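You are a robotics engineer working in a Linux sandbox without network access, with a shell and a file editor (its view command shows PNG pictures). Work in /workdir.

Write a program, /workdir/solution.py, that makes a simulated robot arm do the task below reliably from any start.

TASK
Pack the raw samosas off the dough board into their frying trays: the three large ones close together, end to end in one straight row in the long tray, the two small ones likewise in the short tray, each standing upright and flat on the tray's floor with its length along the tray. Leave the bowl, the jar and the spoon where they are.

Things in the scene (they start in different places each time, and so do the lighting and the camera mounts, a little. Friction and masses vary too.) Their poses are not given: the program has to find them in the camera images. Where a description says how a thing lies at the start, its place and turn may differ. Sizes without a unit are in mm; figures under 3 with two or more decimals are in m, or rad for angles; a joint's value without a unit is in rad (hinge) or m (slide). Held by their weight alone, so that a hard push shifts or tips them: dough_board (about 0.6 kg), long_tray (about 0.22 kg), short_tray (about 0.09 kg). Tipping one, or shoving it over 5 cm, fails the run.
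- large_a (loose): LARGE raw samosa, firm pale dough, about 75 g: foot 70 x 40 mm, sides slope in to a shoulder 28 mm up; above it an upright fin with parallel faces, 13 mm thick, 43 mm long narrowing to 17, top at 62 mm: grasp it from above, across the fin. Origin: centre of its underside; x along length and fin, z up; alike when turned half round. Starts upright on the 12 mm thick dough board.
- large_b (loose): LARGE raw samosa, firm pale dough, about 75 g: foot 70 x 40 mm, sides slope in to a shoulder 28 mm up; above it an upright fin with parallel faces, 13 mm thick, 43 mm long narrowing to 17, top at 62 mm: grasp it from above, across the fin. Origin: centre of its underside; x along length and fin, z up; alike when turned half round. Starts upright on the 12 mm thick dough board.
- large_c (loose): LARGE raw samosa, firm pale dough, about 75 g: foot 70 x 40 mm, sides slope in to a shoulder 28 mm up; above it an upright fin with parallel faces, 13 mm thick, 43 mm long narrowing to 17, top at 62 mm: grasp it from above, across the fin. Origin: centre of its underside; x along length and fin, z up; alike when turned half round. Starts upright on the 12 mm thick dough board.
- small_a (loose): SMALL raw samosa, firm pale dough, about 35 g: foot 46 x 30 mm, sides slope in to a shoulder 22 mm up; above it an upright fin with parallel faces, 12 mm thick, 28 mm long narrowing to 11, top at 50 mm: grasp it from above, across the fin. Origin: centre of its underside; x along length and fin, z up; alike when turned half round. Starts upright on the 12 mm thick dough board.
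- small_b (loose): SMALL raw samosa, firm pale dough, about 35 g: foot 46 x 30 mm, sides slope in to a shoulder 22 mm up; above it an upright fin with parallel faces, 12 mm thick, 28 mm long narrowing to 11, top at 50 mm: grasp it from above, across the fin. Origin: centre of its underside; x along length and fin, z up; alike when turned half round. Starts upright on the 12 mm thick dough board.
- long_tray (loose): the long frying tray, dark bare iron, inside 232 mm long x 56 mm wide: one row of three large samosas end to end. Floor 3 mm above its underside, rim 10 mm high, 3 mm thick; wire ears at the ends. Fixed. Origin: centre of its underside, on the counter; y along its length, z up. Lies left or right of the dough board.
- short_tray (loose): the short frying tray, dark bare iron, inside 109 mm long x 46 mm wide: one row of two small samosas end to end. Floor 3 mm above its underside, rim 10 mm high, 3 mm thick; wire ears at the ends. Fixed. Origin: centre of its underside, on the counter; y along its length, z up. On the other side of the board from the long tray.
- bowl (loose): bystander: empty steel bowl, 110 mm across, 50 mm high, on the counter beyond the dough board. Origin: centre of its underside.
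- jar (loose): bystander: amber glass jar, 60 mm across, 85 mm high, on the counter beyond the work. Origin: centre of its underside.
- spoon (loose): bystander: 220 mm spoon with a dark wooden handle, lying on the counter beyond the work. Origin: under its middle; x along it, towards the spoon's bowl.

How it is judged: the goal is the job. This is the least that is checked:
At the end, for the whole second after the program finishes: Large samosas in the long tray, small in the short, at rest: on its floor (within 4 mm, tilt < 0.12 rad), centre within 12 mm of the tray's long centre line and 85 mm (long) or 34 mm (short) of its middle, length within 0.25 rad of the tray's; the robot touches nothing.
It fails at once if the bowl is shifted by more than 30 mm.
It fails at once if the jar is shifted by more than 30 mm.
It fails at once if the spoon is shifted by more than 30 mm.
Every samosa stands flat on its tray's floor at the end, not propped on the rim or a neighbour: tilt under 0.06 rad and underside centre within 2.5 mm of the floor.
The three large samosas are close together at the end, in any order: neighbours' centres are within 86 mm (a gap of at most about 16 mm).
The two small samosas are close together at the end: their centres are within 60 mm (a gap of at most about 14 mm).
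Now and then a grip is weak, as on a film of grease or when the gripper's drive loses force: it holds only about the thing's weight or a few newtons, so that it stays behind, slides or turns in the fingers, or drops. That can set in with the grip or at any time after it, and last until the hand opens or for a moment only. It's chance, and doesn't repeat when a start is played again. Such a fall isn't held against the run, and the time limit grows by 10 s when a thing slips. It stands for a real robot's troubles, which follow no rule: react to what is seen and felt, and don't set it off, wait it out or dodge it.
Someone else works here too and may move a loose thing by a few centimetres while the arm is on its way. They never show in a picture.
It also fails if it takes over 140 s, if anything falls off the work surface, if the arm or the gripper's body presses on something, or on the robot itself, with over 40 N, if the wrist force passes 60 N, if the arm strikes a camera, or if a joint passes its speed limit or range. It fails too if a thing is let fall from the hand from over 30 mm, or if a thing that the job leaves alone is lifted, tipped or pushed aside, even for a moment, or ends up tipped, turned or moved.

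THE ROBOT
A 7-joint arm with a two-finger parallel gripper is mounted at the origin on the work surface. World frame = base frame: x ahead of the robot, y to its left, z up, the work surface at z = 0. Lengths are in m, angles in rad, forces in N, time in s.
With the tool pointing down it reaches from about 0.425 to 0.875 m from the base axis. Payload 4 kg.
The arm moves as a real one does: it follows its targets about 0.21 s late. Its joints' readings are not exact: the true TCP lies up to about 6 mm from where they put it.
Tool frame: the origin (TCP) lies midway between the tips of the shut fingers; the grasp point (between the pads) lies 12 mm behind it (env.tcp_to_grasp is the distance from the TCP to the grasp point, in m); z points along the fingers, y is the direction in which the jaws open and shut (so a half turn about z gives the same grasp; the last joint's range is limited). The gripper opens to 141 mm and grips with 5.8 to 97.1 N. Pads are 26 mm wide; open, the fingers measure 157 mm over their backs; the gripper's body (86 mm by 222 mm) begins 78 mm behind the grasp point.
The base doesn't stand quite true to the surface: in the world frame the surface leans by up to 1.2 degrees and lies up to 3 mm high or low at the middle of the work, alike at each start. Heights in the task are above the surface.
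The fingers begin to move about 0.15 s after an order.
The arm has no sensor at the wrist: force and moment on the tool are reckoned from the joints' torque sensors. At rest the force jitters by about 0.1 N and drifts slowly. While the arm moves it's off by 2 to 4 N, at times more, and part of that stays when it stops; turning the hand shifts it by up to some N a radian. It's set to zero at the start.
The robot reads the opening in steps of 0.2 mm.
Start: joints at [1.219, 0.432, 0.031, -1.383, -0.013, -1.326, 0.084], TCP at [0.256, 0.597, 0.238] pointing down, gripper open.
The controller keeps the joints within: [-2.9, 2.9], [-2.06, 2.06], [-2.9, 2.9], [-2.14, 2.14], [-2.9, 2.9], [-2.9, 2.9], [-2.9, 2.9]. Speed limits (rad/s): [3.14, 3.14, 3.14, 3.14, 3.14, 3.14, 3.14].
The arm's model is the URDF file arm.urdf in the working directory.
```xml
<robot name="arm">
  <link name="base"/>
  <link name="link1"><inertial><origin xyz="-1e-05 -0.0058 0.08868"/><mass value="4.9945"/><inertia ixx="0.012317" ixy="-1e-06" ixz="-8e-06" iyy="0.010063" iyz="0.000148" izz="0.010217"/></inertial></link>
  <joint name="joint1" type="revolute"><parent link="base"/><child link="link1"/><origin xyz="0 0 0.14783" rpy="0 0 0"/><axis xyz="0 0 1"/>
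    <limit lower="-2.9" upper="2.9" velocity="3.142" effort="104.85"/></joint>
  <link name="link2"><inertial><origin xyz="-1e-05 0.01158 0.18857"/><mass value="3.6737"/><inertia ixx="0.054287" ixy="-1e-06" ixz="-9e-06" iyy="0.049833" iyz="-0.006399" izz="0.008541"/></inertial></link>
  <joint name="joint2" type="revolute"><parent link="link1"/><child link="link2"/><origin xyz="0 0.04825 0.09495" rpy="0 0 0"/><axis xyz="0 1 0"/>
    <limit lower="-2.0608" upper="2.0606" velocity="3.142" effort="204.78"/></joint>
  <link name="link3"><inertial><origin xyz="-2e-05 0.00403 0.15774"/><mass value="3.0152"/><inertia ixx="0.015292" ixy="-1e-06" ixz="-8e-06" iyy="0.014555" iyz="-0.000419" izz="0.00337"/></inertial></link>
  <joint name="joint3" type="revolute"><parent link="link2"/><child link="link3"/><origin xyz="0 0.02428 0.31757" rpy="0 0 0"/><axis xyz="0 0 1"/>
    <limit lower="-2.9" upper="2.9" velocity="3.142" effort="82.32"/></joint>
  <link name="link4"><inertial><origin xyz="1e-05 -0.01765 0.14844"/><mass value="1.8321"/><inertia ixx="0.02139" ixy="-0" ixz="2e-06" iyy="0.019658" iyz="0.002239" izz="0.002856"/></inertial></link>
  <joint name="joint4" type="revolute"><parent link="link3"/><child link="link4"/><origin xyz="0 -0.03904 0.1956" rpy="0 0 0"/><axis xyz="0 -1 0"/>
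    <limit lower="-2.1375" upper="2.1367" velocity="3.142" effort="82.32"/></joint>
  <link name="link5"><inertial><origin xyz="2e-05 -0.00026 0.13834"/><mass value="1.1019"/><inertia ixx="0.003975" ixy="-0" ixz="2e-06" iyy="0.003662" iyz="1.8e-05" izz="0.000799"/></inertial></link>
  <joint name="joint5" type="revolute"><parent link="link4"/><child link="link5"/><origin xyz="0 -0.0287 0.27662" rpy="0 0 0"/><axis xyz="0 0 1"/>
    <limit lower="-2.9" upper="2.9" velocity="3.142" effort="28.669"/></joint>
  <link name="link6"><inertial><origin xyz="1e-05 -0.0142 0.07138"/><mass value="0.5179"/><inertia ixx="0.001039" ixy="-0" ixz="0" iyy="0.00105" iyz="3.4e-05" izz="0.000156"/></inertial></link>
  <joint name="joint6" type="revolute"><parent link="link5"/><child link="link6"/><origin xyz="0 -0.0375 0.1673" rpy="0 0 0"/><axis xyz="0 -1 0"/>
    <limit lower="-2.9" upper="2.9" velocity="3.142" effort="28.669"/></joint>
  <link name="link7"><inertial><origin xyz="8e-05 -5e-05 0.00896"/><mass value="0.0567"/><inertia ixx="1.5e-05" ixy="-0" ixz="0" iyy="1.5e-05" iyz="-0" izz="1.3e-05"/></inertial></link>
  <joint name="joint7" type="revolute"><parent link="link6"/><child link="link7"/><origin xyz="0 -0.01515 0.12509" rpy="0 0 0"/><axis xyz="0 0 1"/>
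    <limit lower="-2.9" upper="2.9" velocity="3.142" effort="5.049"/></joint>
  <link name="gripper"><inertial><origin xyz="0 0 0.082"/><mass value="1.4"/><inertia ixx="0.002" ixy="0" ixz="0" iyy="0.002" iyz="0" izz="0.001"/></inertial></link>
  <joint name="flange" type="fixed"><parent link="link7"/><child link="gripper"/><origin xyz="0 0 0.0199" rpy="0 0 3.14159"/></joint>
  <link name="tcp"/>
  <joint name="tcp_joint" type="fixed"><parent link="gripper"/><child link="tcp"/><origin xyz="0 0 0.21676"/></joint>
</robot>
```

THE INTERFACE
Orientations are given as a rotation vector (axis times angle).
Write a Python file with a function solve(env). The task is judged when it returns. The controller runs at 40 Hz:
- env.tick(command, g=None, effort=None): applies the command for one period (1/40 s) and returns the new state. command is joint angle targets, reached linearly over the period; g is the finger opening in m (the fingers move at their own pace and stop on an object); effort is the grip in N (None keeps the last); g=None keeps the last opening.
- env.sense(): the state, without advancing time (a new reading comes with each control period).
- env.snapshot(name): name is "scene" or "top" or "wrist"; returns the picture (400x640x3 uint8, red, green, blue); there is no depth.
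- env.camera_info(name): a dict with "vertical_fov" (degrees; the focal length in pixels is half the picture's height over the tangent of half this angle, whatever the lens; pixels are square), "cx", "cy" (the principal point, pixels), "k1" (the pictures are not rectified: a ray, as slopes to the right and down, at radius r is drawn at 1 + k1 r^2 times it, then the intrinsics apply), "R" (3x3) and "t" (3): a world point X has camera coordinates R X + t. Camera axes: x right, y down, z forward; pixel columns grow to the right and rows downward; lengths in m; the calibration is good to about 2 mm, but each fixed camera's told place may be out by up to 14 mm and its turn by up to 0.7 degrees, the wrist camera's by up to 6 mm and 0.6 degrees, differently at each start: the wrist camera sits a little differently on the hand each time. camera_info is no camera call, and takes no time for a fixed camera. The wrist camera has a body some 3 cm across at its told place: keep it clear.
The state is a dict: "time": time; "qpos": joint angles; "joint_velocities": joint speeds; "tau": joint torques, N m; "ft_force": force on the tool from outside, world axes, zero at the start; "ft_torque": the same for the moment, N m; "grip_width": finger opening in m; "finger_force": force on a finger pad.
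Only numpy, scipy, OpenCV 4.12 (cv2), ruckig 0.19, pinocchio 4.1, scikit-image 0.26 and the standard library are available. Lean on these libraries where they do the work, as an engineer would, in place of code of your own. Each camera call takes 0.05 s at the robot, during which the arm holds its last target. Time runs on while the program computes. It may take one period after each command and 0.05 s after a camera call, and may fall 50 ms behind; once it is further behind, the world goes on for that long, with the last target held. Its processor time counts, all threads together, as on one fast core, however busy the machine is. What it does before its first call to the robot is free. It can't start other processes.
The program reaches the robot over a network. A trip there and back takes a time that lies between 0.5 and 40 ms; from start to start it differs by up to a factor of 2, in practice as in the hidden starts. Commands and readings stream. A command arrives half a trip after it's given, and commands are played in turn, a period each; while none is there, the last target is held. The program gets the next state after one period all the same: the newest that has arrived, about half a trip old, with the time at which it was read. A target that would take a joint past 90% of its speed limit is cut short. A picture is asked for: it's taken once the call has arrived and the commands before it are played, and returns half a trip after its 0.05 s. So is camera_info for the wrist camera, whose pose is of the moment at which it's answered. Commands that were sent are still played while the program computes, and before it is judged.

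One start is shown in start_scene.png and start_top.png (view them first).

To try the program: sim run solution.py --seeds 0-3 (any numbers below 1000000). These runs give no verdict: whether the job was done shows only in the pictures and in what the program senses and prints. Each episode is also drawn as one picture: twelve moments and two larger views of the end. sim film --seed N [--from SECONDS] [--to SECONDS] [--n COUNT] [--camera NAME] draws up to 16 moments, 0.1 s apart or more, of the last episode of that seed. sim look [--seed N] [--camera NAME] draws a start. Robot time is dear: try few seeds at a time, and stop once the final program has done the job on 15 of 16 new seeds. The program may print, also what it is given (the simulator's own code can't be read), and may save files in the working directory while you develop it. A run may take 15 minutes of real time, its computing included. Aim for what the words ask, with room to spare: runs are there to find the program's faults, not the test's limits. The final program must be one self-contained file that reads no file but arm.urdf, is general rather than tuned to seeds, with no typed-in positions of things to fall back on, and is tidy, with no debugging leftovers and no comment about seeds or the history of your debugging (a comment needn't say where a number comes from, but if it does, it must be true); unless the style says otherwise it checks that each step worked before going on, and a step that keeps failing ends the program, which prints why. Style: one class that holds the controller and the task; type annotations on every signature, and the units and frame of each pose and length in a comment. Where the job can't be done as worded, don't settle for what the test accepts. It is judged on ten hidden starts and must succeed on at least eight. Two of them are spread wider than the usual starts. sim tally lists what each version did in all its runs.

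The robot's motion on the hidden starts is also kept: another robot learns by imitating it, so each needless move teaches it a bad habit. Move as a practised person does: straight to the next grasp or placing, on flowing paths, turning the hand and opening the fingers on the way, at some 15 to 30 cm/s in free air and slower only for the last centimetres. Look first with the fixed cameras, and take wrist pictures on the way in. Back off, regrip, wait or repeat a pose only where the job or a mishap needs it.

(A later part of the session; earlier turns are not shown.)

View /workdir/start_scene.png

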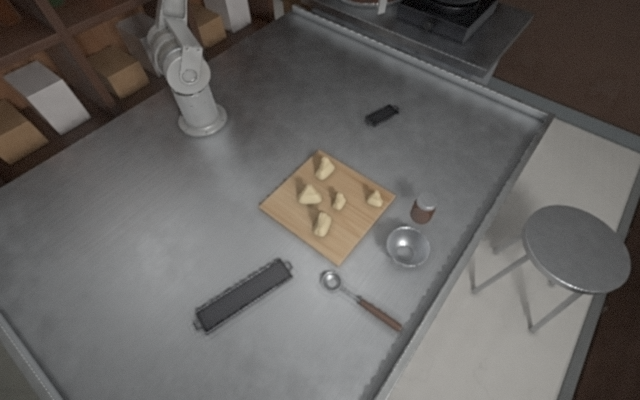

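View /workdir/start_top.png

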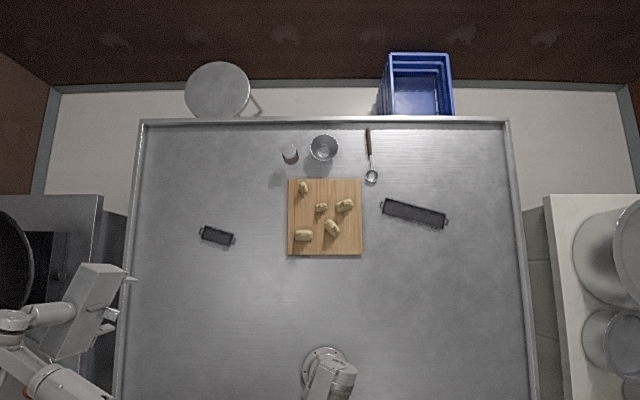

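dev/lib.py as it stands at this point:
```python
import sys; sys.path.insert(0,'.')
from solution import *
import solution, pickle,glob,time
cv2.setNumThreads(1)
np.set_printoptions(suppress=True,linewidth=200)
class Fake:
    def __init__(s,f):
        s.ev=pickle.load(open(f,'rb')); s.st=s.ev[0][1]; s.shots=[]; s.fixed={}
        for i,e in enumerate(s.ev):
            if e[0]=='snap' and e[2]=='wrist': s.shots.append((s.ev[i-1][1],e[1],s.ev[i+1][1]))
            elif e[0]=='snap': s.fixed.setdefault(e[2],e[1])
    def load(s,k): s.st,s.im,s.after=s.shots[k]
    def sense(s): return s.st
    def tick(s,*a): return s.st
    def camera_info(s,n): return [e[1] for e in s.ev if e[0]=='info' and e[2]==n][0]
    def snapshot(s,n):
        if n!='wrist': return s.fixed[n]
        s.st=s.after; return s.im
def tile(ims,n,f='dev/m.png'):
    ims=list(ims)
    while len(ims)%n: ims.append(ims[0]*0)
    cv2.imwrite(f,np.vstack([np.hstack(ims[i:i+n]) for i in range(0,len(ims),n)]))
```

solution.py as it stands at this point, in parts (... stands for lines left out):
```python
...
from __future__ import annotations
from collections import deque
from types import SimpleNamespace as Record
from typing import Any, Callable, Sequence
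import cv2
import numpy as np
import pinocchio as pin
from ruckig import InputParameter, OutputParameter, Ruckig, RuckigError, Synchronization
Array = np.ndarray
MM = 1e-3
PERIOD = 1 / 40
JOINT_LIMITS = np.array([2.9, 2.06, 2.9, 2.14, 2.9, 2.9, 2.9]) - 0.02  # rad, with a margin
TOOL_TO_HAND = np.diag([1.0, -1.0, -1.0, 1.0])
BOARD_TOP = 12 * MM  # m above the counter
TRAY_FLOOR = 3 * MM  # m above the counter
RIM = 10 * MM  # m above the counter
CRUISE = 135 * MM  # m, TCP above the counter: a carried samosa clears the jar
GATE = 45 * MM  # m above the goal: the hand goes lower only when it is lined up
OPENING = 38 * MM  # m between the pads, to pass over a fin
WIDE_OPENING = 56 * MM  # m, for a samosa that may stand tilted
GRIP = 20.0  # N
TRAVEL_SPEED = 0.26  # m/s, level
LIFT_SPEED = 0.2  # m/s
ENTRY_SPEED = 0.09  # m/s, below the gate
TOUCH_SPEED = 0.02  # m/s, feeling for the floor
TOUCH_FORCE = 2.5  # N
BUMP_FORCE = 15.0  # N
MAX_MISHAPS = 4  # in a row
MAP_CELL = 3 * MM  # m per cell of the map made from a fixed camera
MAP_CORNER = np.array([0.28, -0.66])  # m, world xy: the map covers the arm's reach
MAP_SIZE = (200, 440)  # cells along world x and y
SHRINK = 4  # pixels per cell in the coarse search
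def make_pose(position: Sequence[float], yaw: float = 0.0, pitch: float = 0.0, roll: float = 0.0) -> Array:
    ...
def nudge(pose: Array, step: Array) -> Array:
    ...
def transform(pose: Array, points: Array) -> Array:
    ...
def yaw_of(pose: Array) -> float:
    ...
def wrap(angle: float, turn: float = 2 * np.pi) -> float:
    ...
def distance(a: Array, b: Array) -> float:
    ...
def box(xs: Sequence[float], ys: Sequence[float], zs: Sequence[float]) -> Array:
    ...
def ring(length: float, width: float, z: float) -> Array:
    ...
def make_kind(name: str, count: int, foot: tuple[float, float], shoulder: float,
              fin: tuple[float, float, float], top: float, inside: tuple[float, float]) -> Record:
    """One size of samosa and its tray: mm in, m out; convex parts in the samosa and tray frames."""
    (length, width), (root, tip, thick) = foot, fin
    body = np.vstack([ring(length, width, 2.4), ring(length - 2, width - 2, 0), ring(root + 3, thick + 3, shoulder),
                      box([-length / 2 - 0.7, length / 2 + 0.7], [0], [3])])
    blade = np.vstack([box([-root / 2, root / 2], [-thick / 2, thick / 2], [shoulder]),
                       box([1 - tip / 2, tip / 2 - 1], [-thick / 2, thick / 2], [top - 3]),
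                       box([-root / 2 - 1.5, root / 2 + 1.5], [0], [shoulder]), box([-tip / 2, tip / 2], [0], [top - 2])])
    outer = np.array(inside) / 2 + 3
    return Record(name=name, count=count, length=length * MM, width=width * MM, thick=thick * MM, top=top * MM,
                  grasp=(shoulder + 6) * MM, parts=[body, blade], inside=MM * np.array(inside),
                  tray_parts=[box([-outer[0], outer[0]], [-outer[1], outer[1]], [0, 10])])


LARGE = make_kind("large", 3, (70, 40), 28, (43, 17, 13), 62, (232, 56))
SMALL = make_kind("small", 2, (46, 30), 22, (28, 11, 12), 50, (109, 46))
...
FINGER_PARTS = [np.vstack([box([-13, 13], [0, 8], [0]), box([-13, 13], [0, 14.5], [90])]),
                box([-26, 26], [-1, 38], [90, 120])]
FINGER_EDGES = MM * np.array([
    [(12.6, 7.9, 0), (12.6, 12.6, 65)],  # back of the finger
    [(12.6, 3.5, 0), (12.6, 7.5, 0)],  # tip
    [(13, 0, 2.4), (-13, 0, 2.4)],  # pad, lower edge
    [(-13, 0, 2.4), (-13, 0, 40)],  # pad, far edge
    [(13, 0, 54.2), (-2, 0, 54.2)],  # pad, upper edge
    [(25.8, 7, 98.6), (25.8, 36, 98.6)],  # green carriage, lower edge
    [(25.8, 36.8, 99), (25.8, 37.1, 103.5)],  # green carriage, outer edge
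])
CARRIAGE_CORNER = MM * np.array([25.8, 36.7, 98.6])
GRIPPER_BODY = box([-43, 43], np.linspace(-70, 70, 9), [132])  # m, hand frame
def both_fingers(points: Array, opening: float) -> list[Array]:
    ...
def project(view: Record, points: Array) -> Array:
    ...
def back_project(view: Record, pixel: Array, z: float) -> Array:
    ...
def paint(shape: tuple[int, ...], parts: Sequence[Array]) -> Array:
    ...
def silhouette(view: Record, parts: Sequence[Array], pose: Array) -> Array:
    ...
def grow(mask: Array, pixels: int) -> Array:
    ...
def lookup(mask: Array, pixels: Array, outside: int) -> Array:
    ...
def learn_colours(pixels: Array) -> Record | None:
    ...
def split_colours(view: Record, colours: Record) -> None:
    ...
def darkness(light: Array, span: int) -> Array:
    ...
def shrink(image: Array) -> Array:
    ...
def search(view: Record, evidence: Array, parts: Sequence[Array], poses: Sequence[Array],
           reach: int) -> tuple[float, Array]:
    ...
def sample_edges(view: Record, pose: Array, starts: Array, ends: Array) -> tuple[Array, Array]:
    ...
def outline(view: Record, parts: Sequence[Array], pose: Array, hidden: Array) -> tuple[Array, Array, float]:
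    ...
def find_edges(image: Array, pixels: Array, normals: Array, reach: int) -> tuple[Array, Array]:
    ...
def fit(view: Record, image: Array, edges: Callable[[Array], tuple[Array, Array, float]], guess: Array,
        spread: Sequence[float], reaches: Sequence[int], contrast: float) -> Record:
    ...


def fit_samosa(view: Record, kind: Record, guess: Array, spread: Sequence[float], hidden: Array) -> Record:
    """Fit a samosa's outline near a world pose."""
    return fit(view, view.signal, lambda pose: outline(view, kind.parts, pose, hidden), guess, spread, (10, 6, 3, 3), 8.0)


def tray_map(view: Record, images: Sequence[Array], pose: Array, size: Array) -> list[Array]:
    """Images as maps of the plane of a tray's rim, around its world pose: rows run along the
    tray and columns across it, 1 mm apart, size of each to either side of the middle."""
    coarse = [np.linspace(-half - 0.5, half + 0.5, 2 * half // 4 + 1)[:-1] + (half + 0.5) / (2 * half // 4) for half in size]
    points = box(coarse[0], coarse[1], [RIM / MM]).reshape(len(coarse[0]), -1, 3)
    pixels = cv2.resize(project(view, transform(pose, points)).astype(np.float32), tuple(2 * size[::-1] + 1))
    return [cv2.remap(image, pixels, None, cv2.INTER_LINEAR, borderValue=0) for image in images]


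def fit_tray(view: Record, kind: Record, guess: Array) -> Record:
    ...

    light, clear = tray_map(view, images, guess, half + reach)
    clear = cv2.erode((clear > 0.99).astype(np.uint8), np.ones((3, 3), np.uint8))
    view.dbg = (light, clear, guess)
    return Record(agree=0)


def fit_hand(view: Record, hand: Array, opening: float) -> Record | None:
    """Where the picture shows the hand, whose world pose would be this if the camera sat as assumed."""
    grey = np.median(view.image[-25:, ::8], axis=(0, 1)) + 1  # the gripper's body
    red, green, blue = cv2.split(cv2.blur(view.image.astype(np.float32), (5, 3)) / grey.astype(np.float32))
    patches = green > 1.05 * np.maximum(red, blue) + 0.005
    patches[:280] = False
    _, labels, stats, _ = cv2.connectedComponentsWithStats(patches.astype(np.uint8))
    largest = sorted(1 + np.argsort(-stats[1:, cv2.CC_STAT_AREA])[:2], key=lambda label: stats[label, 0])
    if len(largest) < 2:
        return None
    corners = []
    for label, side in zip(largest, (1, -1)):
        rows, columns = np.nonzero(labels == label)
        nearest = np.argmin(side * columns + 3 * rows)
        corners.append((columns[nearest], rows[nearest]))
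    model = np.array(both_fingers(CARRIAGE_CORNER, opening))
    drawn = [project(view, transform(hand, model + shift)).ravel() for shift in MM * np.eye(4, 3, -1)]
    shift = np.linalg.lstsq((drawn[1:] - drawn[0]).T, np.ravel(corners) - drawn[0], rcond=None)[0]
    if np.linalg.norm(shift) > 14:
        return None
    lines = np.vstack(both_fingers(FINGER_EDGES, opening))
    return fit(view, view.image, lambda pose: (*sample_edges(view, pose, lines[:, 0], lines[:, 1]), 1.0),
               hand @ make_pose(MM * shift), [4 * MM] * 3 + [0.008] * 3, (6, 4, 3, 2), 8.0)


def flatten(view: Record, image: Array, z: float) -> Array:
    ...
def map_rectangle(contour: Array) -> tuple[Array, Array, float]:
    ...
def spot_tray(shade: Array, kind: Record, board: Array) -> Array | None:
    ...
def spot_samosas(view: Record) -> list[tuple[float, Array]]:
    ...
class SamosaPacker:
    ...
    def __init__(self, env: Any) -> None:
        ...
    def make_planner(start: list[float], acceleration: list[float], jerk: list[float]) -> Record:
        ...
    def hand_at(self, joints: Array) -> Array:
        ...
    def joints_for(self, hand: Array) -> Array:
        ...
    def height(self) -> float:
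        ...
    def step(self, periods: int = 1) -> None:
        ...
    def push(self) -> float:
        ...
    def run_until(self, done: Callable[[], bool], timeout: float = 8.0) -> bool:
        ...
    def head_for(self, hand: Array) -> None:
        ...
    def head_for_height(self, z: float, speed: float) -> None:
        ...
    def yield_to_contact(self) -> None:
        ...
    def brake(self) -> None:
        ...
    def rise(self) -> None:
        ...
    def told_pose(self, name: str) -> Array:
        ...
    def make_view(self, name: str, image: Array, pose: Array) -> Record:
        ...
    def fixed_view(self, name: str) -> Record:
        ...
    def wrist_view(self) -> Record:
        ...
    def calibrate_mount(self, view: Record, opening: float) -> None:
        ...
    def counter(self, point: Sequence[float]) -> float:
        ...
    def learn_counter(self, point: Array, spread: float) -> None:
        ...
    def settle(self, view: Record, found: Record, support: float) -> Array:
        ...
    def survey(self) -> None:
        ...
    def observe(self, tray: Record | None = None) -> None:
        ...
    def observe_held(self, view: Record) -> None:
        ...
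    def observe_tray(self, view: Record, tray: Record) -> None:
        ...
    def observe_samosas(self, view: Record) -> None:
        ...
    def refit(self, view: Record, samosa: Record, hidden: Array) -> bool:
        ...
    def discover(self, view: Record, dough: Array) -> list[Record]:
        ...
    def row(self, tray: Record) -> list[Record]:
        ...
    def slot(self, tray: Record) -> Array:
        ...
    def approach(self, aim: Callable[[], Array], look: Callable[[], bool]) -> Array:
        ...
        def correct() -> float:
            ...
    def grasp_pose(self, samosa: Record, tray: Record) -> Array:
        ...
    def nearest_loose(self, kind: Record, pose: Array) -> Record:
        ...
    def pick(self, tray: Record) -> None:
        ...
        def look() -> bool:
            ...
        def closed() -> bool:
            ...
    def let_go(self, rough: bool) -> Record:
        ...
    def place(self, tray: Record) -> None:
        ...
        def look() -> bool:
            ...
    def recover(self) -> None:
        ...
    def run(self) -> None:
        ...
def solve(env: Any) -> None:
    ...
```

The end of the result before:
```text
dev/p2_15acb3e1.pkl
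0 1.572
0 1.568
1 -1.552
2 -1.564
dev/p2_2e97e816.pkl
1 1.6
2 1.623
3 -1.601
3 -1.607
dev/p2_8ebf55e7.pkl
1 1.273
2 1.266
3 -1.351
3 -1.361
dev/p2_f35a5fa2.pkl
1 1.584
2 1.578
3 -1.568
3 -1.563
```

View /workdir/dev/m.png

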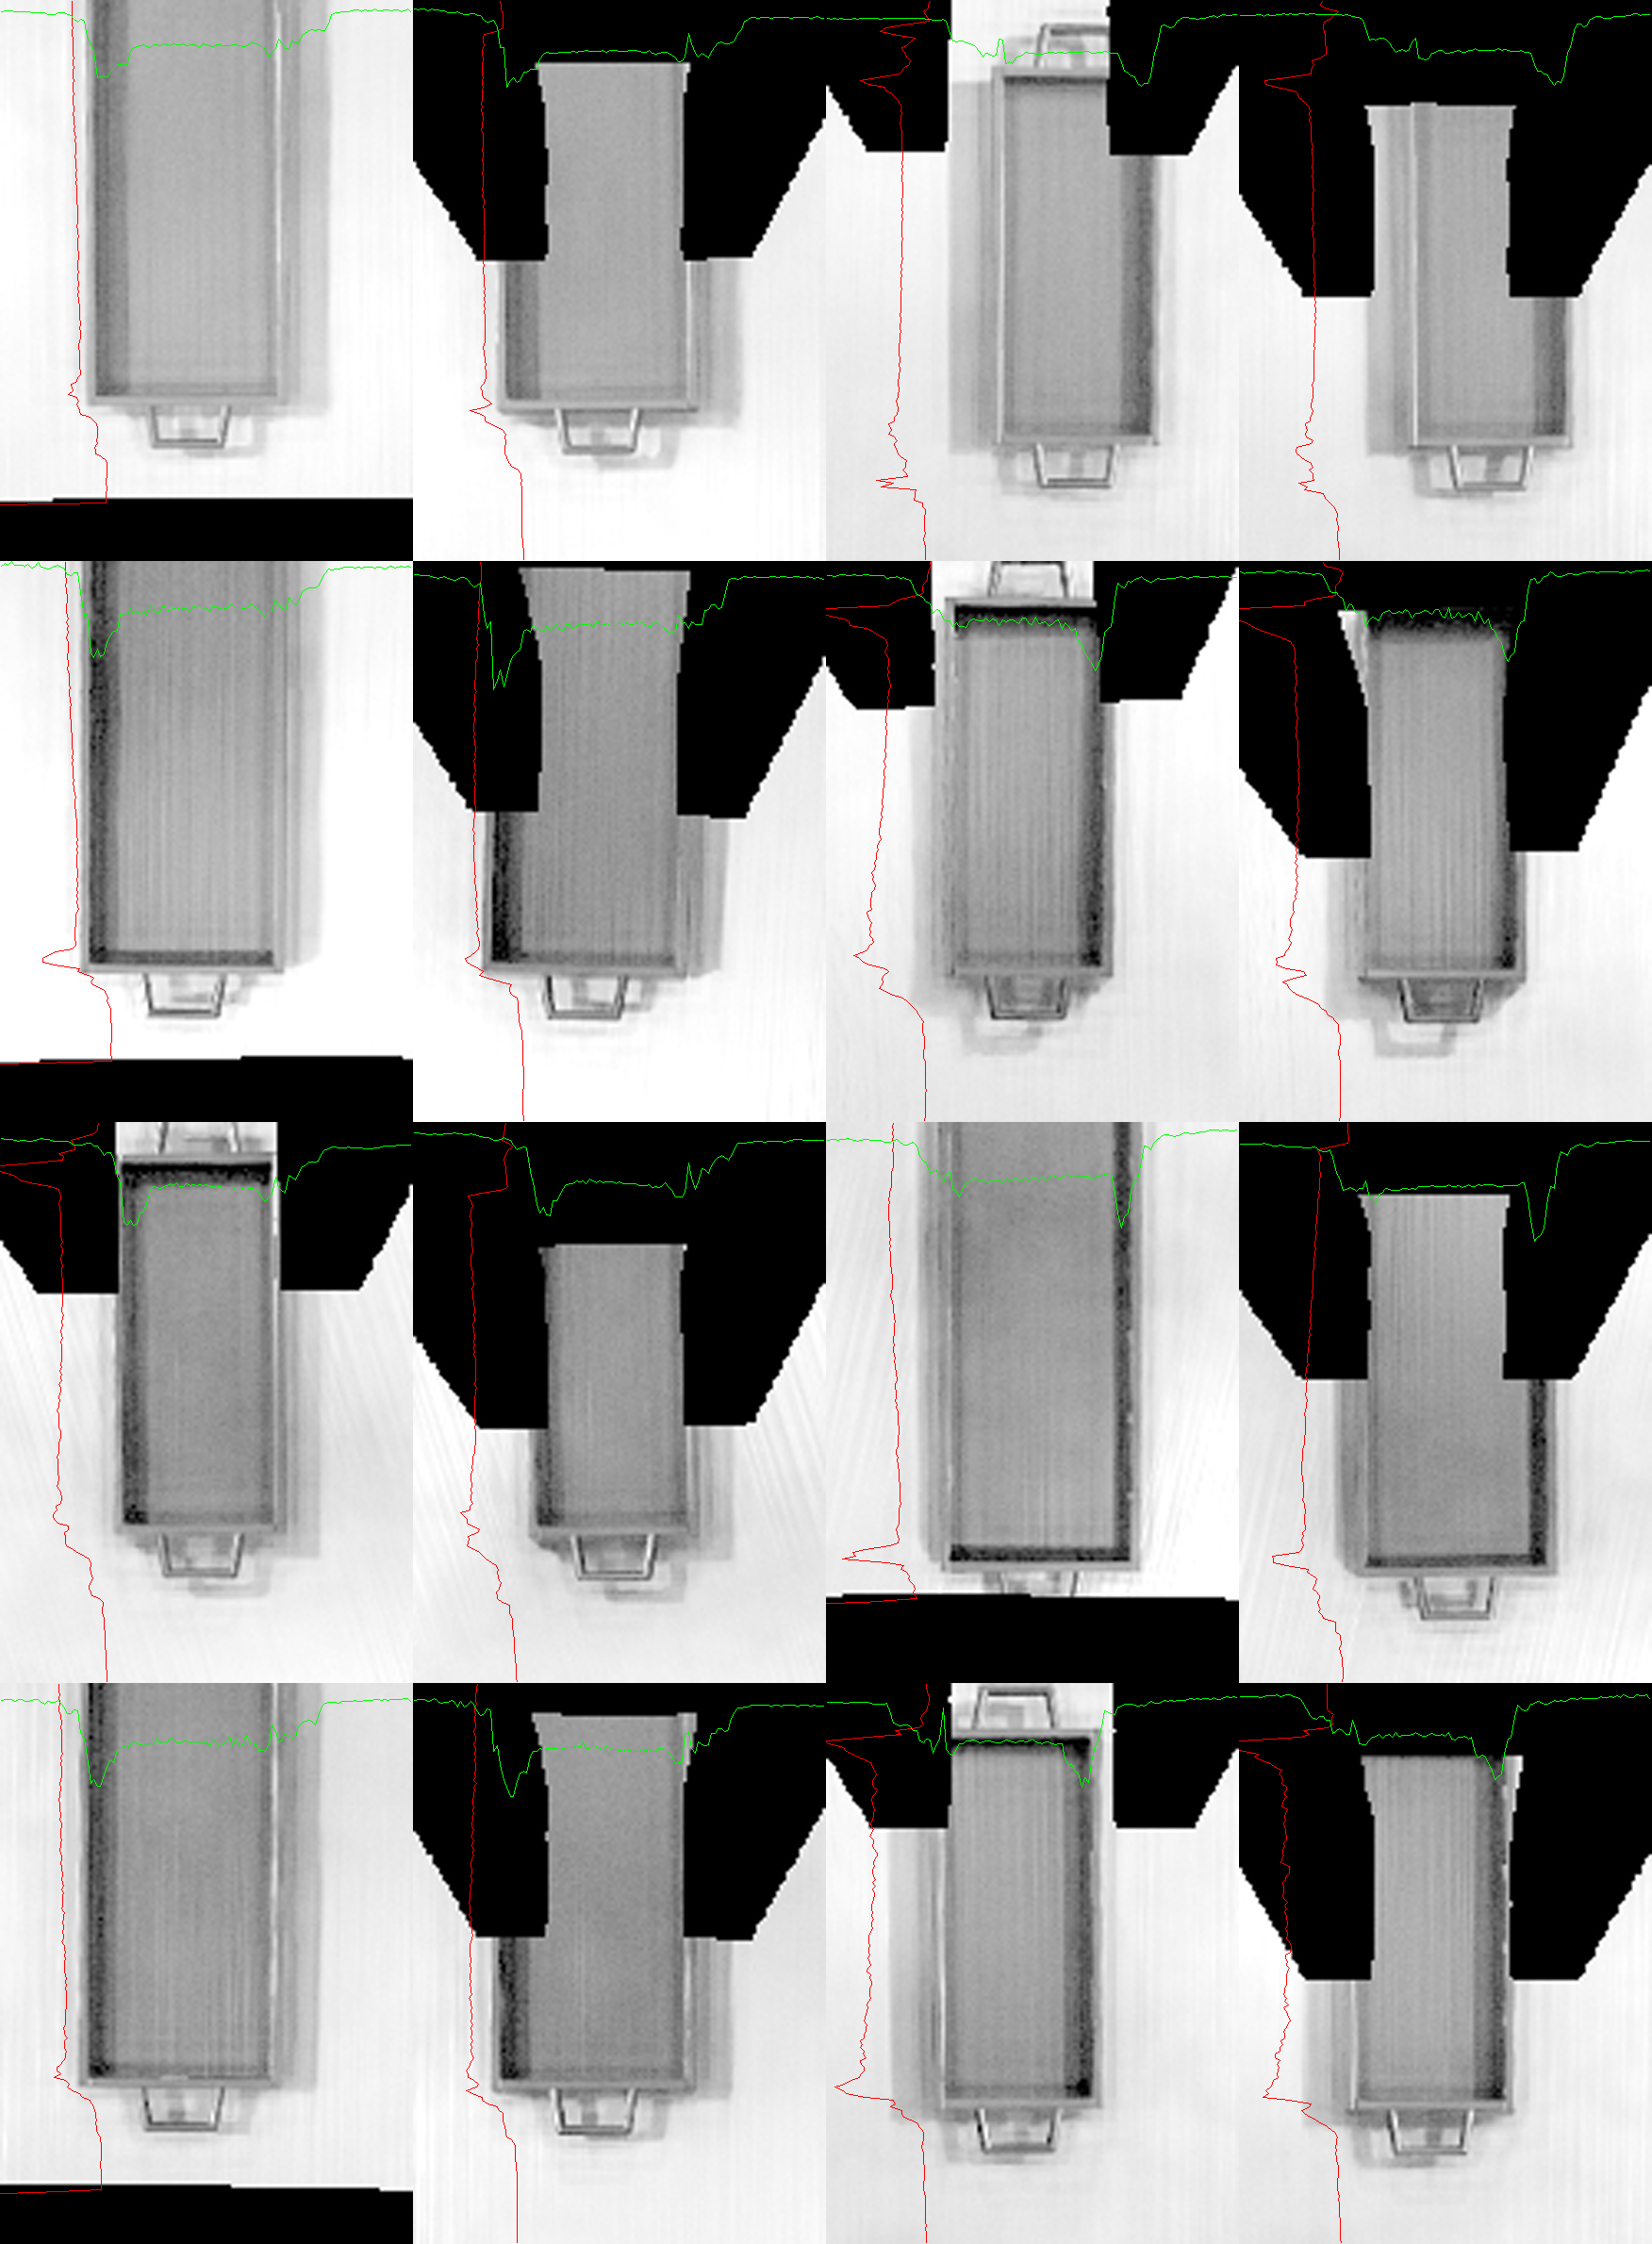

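```bash
cd /workdir; python3 - <<'E'
s=open('solution.py').read()
a=s.index("def tray_map("); b=s.index("def fit_hand(")
s=s[:a]+'''def rim_slopes(view: Record, light: Array, hidden: Array, pose: Array, half: Array) -> Array:
    """Map of the rim's plane around a tray's world pose, in 1 mm cells, rows along the tray,
    reaching half (mm x 2) to either side. It holds the brightness's slopes, squashed to +-1."""
    size, nodes = 2 * half + 1, half // 2
    axes = [(np.arange(count) + 0.5) * cells / count - cells / 2 for cells, count in zip(size, nodes)]
    points = box(*axes, [RIM / MM]).reshape(*nodes, 3)
    pixels = cv2.resize(project(view, transform(pose, points)).astype(np.float32), tuple(size[::-1]))
    flat = cv2.remap(light, pixels, None, cv2.INTER_LINEAR)
    clear = 1 - grow(cv2.remap(hidden, pixels, None, cv2.INTER_NEAREST, borderValue=1), 2)
    return np.dstack([clear * np.tanh(0.7 * cv2.Sobel(flat, cv2.CV_32F, dx, 1 - dx)) for dx in (0, 1)])


def fit_tray(view: Record, kind: Record, guess: Array) -> Record:
    """Find a tray within some centimetres of a world pose. Shadows blur its outline, so this goes
    by the whole pattern of rim and ears, and last by the edge where the dark wall meets the rim."""
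    hidden = view.hidden | grow(view.warm, 3)
    light = np.log(view.light + 8)
    half, reach = np.ceil(kind.inside / 2 / MM).astype(int) + [16, 5], 56  # mm
    across = rim_slopes(view, light, hidden, guess, half + reach)[::2, :, 1]
    rows, columns = np.nonzero(abs(across) > 0.5)
    turns = np.linspace(-0.36, 0.36, 73)
    sharpness = [np.square(np.bincount((columns - 2 * rows * np.tan(turn) + 200).astype(int), across[rows, columns])).sum()
                 for turn in turns]
    guess = guess @ make_pose([0, 0, 0], turns[np.argmax(sharpness)])

    x, y = np.meshgrid(*(np.arange(-h, h + 1) for h in half), indexing="ij")
    past_end, past_side = abs(x) - kind.inside[0] / 2 / MM, abs(y) - kind.inside[1] / 2 / MM
    rim_end, rim_side = (np.interp(past, [-1, 0, 1, 2, 3, 4], [0, 1, 0, 0, 0.4, 0]) for past in (past_end, past_side))
    ear = np.interp(past_end, [11.5, 12.5, 14, 15.5, 16.5], [0, -0.7, 0, 0.7, 0]) * (abs(y) < 10)
    pattern = np.dstack([np.sign(x) * (rim_end * (past_side < 0) + ear), np.sign(y) * rim_side * (past_end < 0)])
    scores = cv2.matchTemplate(rim_slopes(view, light, hidden, guess, half + reach), pattern.astype(np.float32), cv2.TM_CCORR)
    shifts = np.arange(-reach, reach + 1)
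    _, score, _, (column, row) = cv2.minMaxLoc(scores - 0.3 * np.hypot(*np.meshgrid(shifts, shifts)))
    guess = guess @ make_pose(MM * np.array([shifts[row], shifts[column], 0]))
    found = fit(view, -light, lambda pose: outline(view, [kind.rim], pose, hidden), guess,
                [MM, MM, 2 * MM, 1e-3, 1e-3, 0.02], (2, 2), 0.1)
    found.score = score
    return found


'''+s[b:]
s=s.replace('''    outer = np.array(inside) / 2 + 3
''','').replace("tray_parts=[box([-outer[0], outer[0]], [-outer[1], outer[1]], [0, 10])])","rim=box(*np.outer(inside, [-0.5, 0.5]), [RIM / MM]))")
open('solution.py','w').write(s)
E
cat > dev/t3.py <<'E'
from lib import *
T=[]
for f in sorted(glob.glob('dev/p2_*')):
    e=Fake(f); P=SamosaPacker(e); P.survey(); print(f); a,b=sorted(P.trays,key=lambda t:-t.pose[1,3])
    for k in (2,3,4): e.load(k); P.wrist_view()
    for k in (0,1,8,9):
        e.load(k); v=P.wrist_view(); tr=a if k<2 else b; t=time.process_time(); r=fit_tray(v,tr.kind,tr.pose); t=time.process_time()-t
        rs=[fit_tray(v,tr.kind,r.pose@make_pose([*np.random.uniform(-.04,.04,2),0],np.random.uniform(-.25,.25))) for _ in range(8)]
        print(k,round(t,3),round(r.score),round(r.agree,2),round(r.seen,2),(r.pose[:3,3]*1e3).round(1),round(yaw_of(r.pose),3),(r.spread[:3]*1e3).round(1),np.round([distance(q.pose,r.pose)*1e3 for q in rs],1))
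        im=cv2.resize((255*(v.image[30:330,200:440,::-1]/255)**.6).astype(np.uint8),None,fx=2,fy=2,interpolation=cv2.INTER_CUBIC)
        pt,n,_=outline(v,[tr.kind.rim],r.pose,v.hidden*0)
        for p in project(v,transform(r.pose,pt))[::2]: cv2.circle(im,tuple(((p-[200,30]+.5)*2).astype(int)),1,(0,0,255),-1)
        T.append(im)
    # timing
    for k in (2,3,4,5):
        e.load(k); P.observe(); print(k,(e.after['qpos']-e.st['qpos']).round(3)[[0,6]],[(s.pose[:3,3]*1e3).round(1).tolist() if s.in_sight else None for s in P.samosas])
tile(T,4)
E
python3 dev/t3.py
```

View /workdir/dev/m.png

```text
dev/p2_15acb3e1.pkl
0 0.014 379 0.99 0.7 [458.1 397.4  -0.9] 1.573 [0.3 0.2 1.3] [0.1 0.  0.  0.  0.  0.1 0.  0. ]
1 0.016 123 0.97 0.28 [458.8 397.9   0.1] 1.574 [0.4 0.6 1.4] [0.4 0.1 0.4 0.1 0.1 0.3 0.2 0.3]
8 0.014 265 0.99 0.89 [ 631.8 -279.8   -0.8] -1.558 [0.4 0.2 1.2] [0.2 0.2 0.2 0.2 0.1 0.1 0.2 0.1]
9 0.01 144 0.95 0.63 [ 631.8 -280.9   -0.7] -1.556 [0.4 0.2 1.8] [0.2 0.1 0.1 0.1 0.2 0.1 0.  0.1]
2 [0. 0.] [None, [538.6, 9.1, 12.1], [644.4, -27.6, 12.3], None, None]
3 [0. 0.] [None, [536.6, 11.5, 11.9], [642.7, -25.5, 11.1], [649.0, 102.8, 10.8], [548.5, -108.8, 11.2]]
4 [0. 0.] [[460.1, -30.4, 11.2], [535.6, 13.4, 11.0], [641.5, -23.7, 10.2], [647.8, 104.7, 10.2], [547.3, -106.5, 10.6]]
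5 [0. 0.] [[458.8, -29.2, 10.9], [535.0, 13.8, 10.5], [640.9, -23.3, 9.8], [647.3, 105.3, 9.9], [546.9, -105.7, 10.2]]
dev/p2_2e97e816.pkl
0 0.016 401 0.99 0.77 [420.6 282.   -1.4] 1.597 [0.3 0.1 1.2] [0.1 0.1 0.1 0.  0.1 0.  0.  0.1]
1 0.014 166 0.94 0.32 [421.7 282.4  -0.2] 1.601 [0.4 0.5 1.4] [0.8 0.4 0.5 0.7 0.7 0.8 0.4 0.3]
8 0.011 281 0.87 0.92 [ 508.3 -250.3   -0.2] -1.614 [0.5 0.2 1.2] [0.1 0.  0.1 0.1 0.  0.2 0.1 0.1]
9 0.011 144 0.99 0.55 [ 508.5 -251.5    0.5] -1.615 [0.4 0.2 1.2] [16.  16.1  0.1 16.1  0.1 16.   0.1  0.1]
2 [0. 0.] [None, [641.6, -8.0, 12.7], [543.9, -0.2, 12.9], None, [615.1, -78.2, 13.2]]
3 [0. 0.] [[448.0, 82.5, 11.8], [639.6, -6.5, 11.6], [542.2, 2.2, 10.8], None, [613.2, -76.4, 11.0]]
4 [0. 0.] [[445.6, 85.3, 10.8], [638.3, -4.4, 10.4], [540.9, 4.0, 10.4], [453.1, -89.9, 10.8], [612.0, -73.7, 10.2]]
5 [0. 0.] [[445.2, 86.2, 10.5], [638.2, -4.2, 9.8], [540.6, 4.6, 10.0], None, [611.7, -73.6, 9.8]]
dev/p2_8ebf55e7.pkl
0 0.012 330 0.86 0.98 [588.9 277.3   0.3] 1.284 [0.4 0.2 1.2] [0.1 0.1 0.1 0.1 0.2 0.  0.2 0.3]
1 0.01 123 0.86 0.44 [591.3 285.1  -0.6] 1.286 [0.5 0.3 1.6] [0.1 0.1 0.1 0.1 0.2 0.1 0.1 0.2]
8 0.017 273 0.64 0.74 [ 580.2 -305.3   -1.7] -1.348 [0.3 0.3 1.7] [0.5 0.5 0.8 0.5 0.6 0.8 0.6 0.5]
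9 0.016 150 0.78 0.34 [ 581.4 -306.4   -0.9] -1.362 [0.3 0.6 1.8] [0.6 0.6 1.6 0.4 0.8 1.6 1.  1.6]
2 [0. 0.] [None, None, None, None, None]
3 [0. 0.] [None, [560.2, 40.0, 12.0], None, [615.9, -100.6, 12.2], None]
4 [0. 0.] [None, [560.1, 42.0, 11.3], [524.0, -49.7, 11.4], [616.0, -98.3, 11.3], None]
5 [0. 0.] [[438.8, -15.1, 10.9], [559.9, 44.5, 10.8], [524.5, -47.8, 10.8], [616.8, -95.7, 10.8], [468.8, -98.7, 11.0]]
dev/p2_f35a5fa2.pkl
0 0.014 402 0.97 0.72 [544.4 328.8  -1.4] 1.583 [0.3 0.1 1.3] [0.2 0.1 0.1 0.1 0.2 0.2 0.1 0.1]
1 0.015 170 0.99 0.34 [545.4 329.5  -0.4] 1.586 [0.4 0.4 1.4] [0.1 0.  0.1 0.1 0.1 0.1 0.1 0.2]
8 0.012 300 0.9 0.92 [ 428.9 -233.7   -0.3] -1.555 [0.4 0.3 1.2] [0.2 0.2 0.2 0.2 0.  0.1 0.2 0.3]
9 0.013 137 0.67 0.83 [ 428.5 -251.3   -0.9] -1.564 [0.5 0.2 1.6] [ 0.3  0.3  0.4  0.2 16.8  0.3  0.3  0.2]
2 [0. 0.] [None, None, None, [649.6, 1.3, 12.1], None]
3 [0. 0.] [[552.7, -103.4, 12.5], [456.4, 47.0, 12.1], [557.2, 17.0, 11.8], [646.2, 0.4, 11.7], [534.7, 88.1, 11.3]]
4 [0. 0.] [[551.7, -101.3, 11.5], None, [556.0, 18.1, 11.3], [644.7, 1.2, 11.2], [533.6, 89.8, 11.1]]
5 [0. 0.] [[551.1, -100.0, 11.2], [466.5, 51.0, 10.7], [555.9, 19.1, 10.9], [644.5, 1.9, 10.8], [533.5, 91.0, 10.6]]
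```

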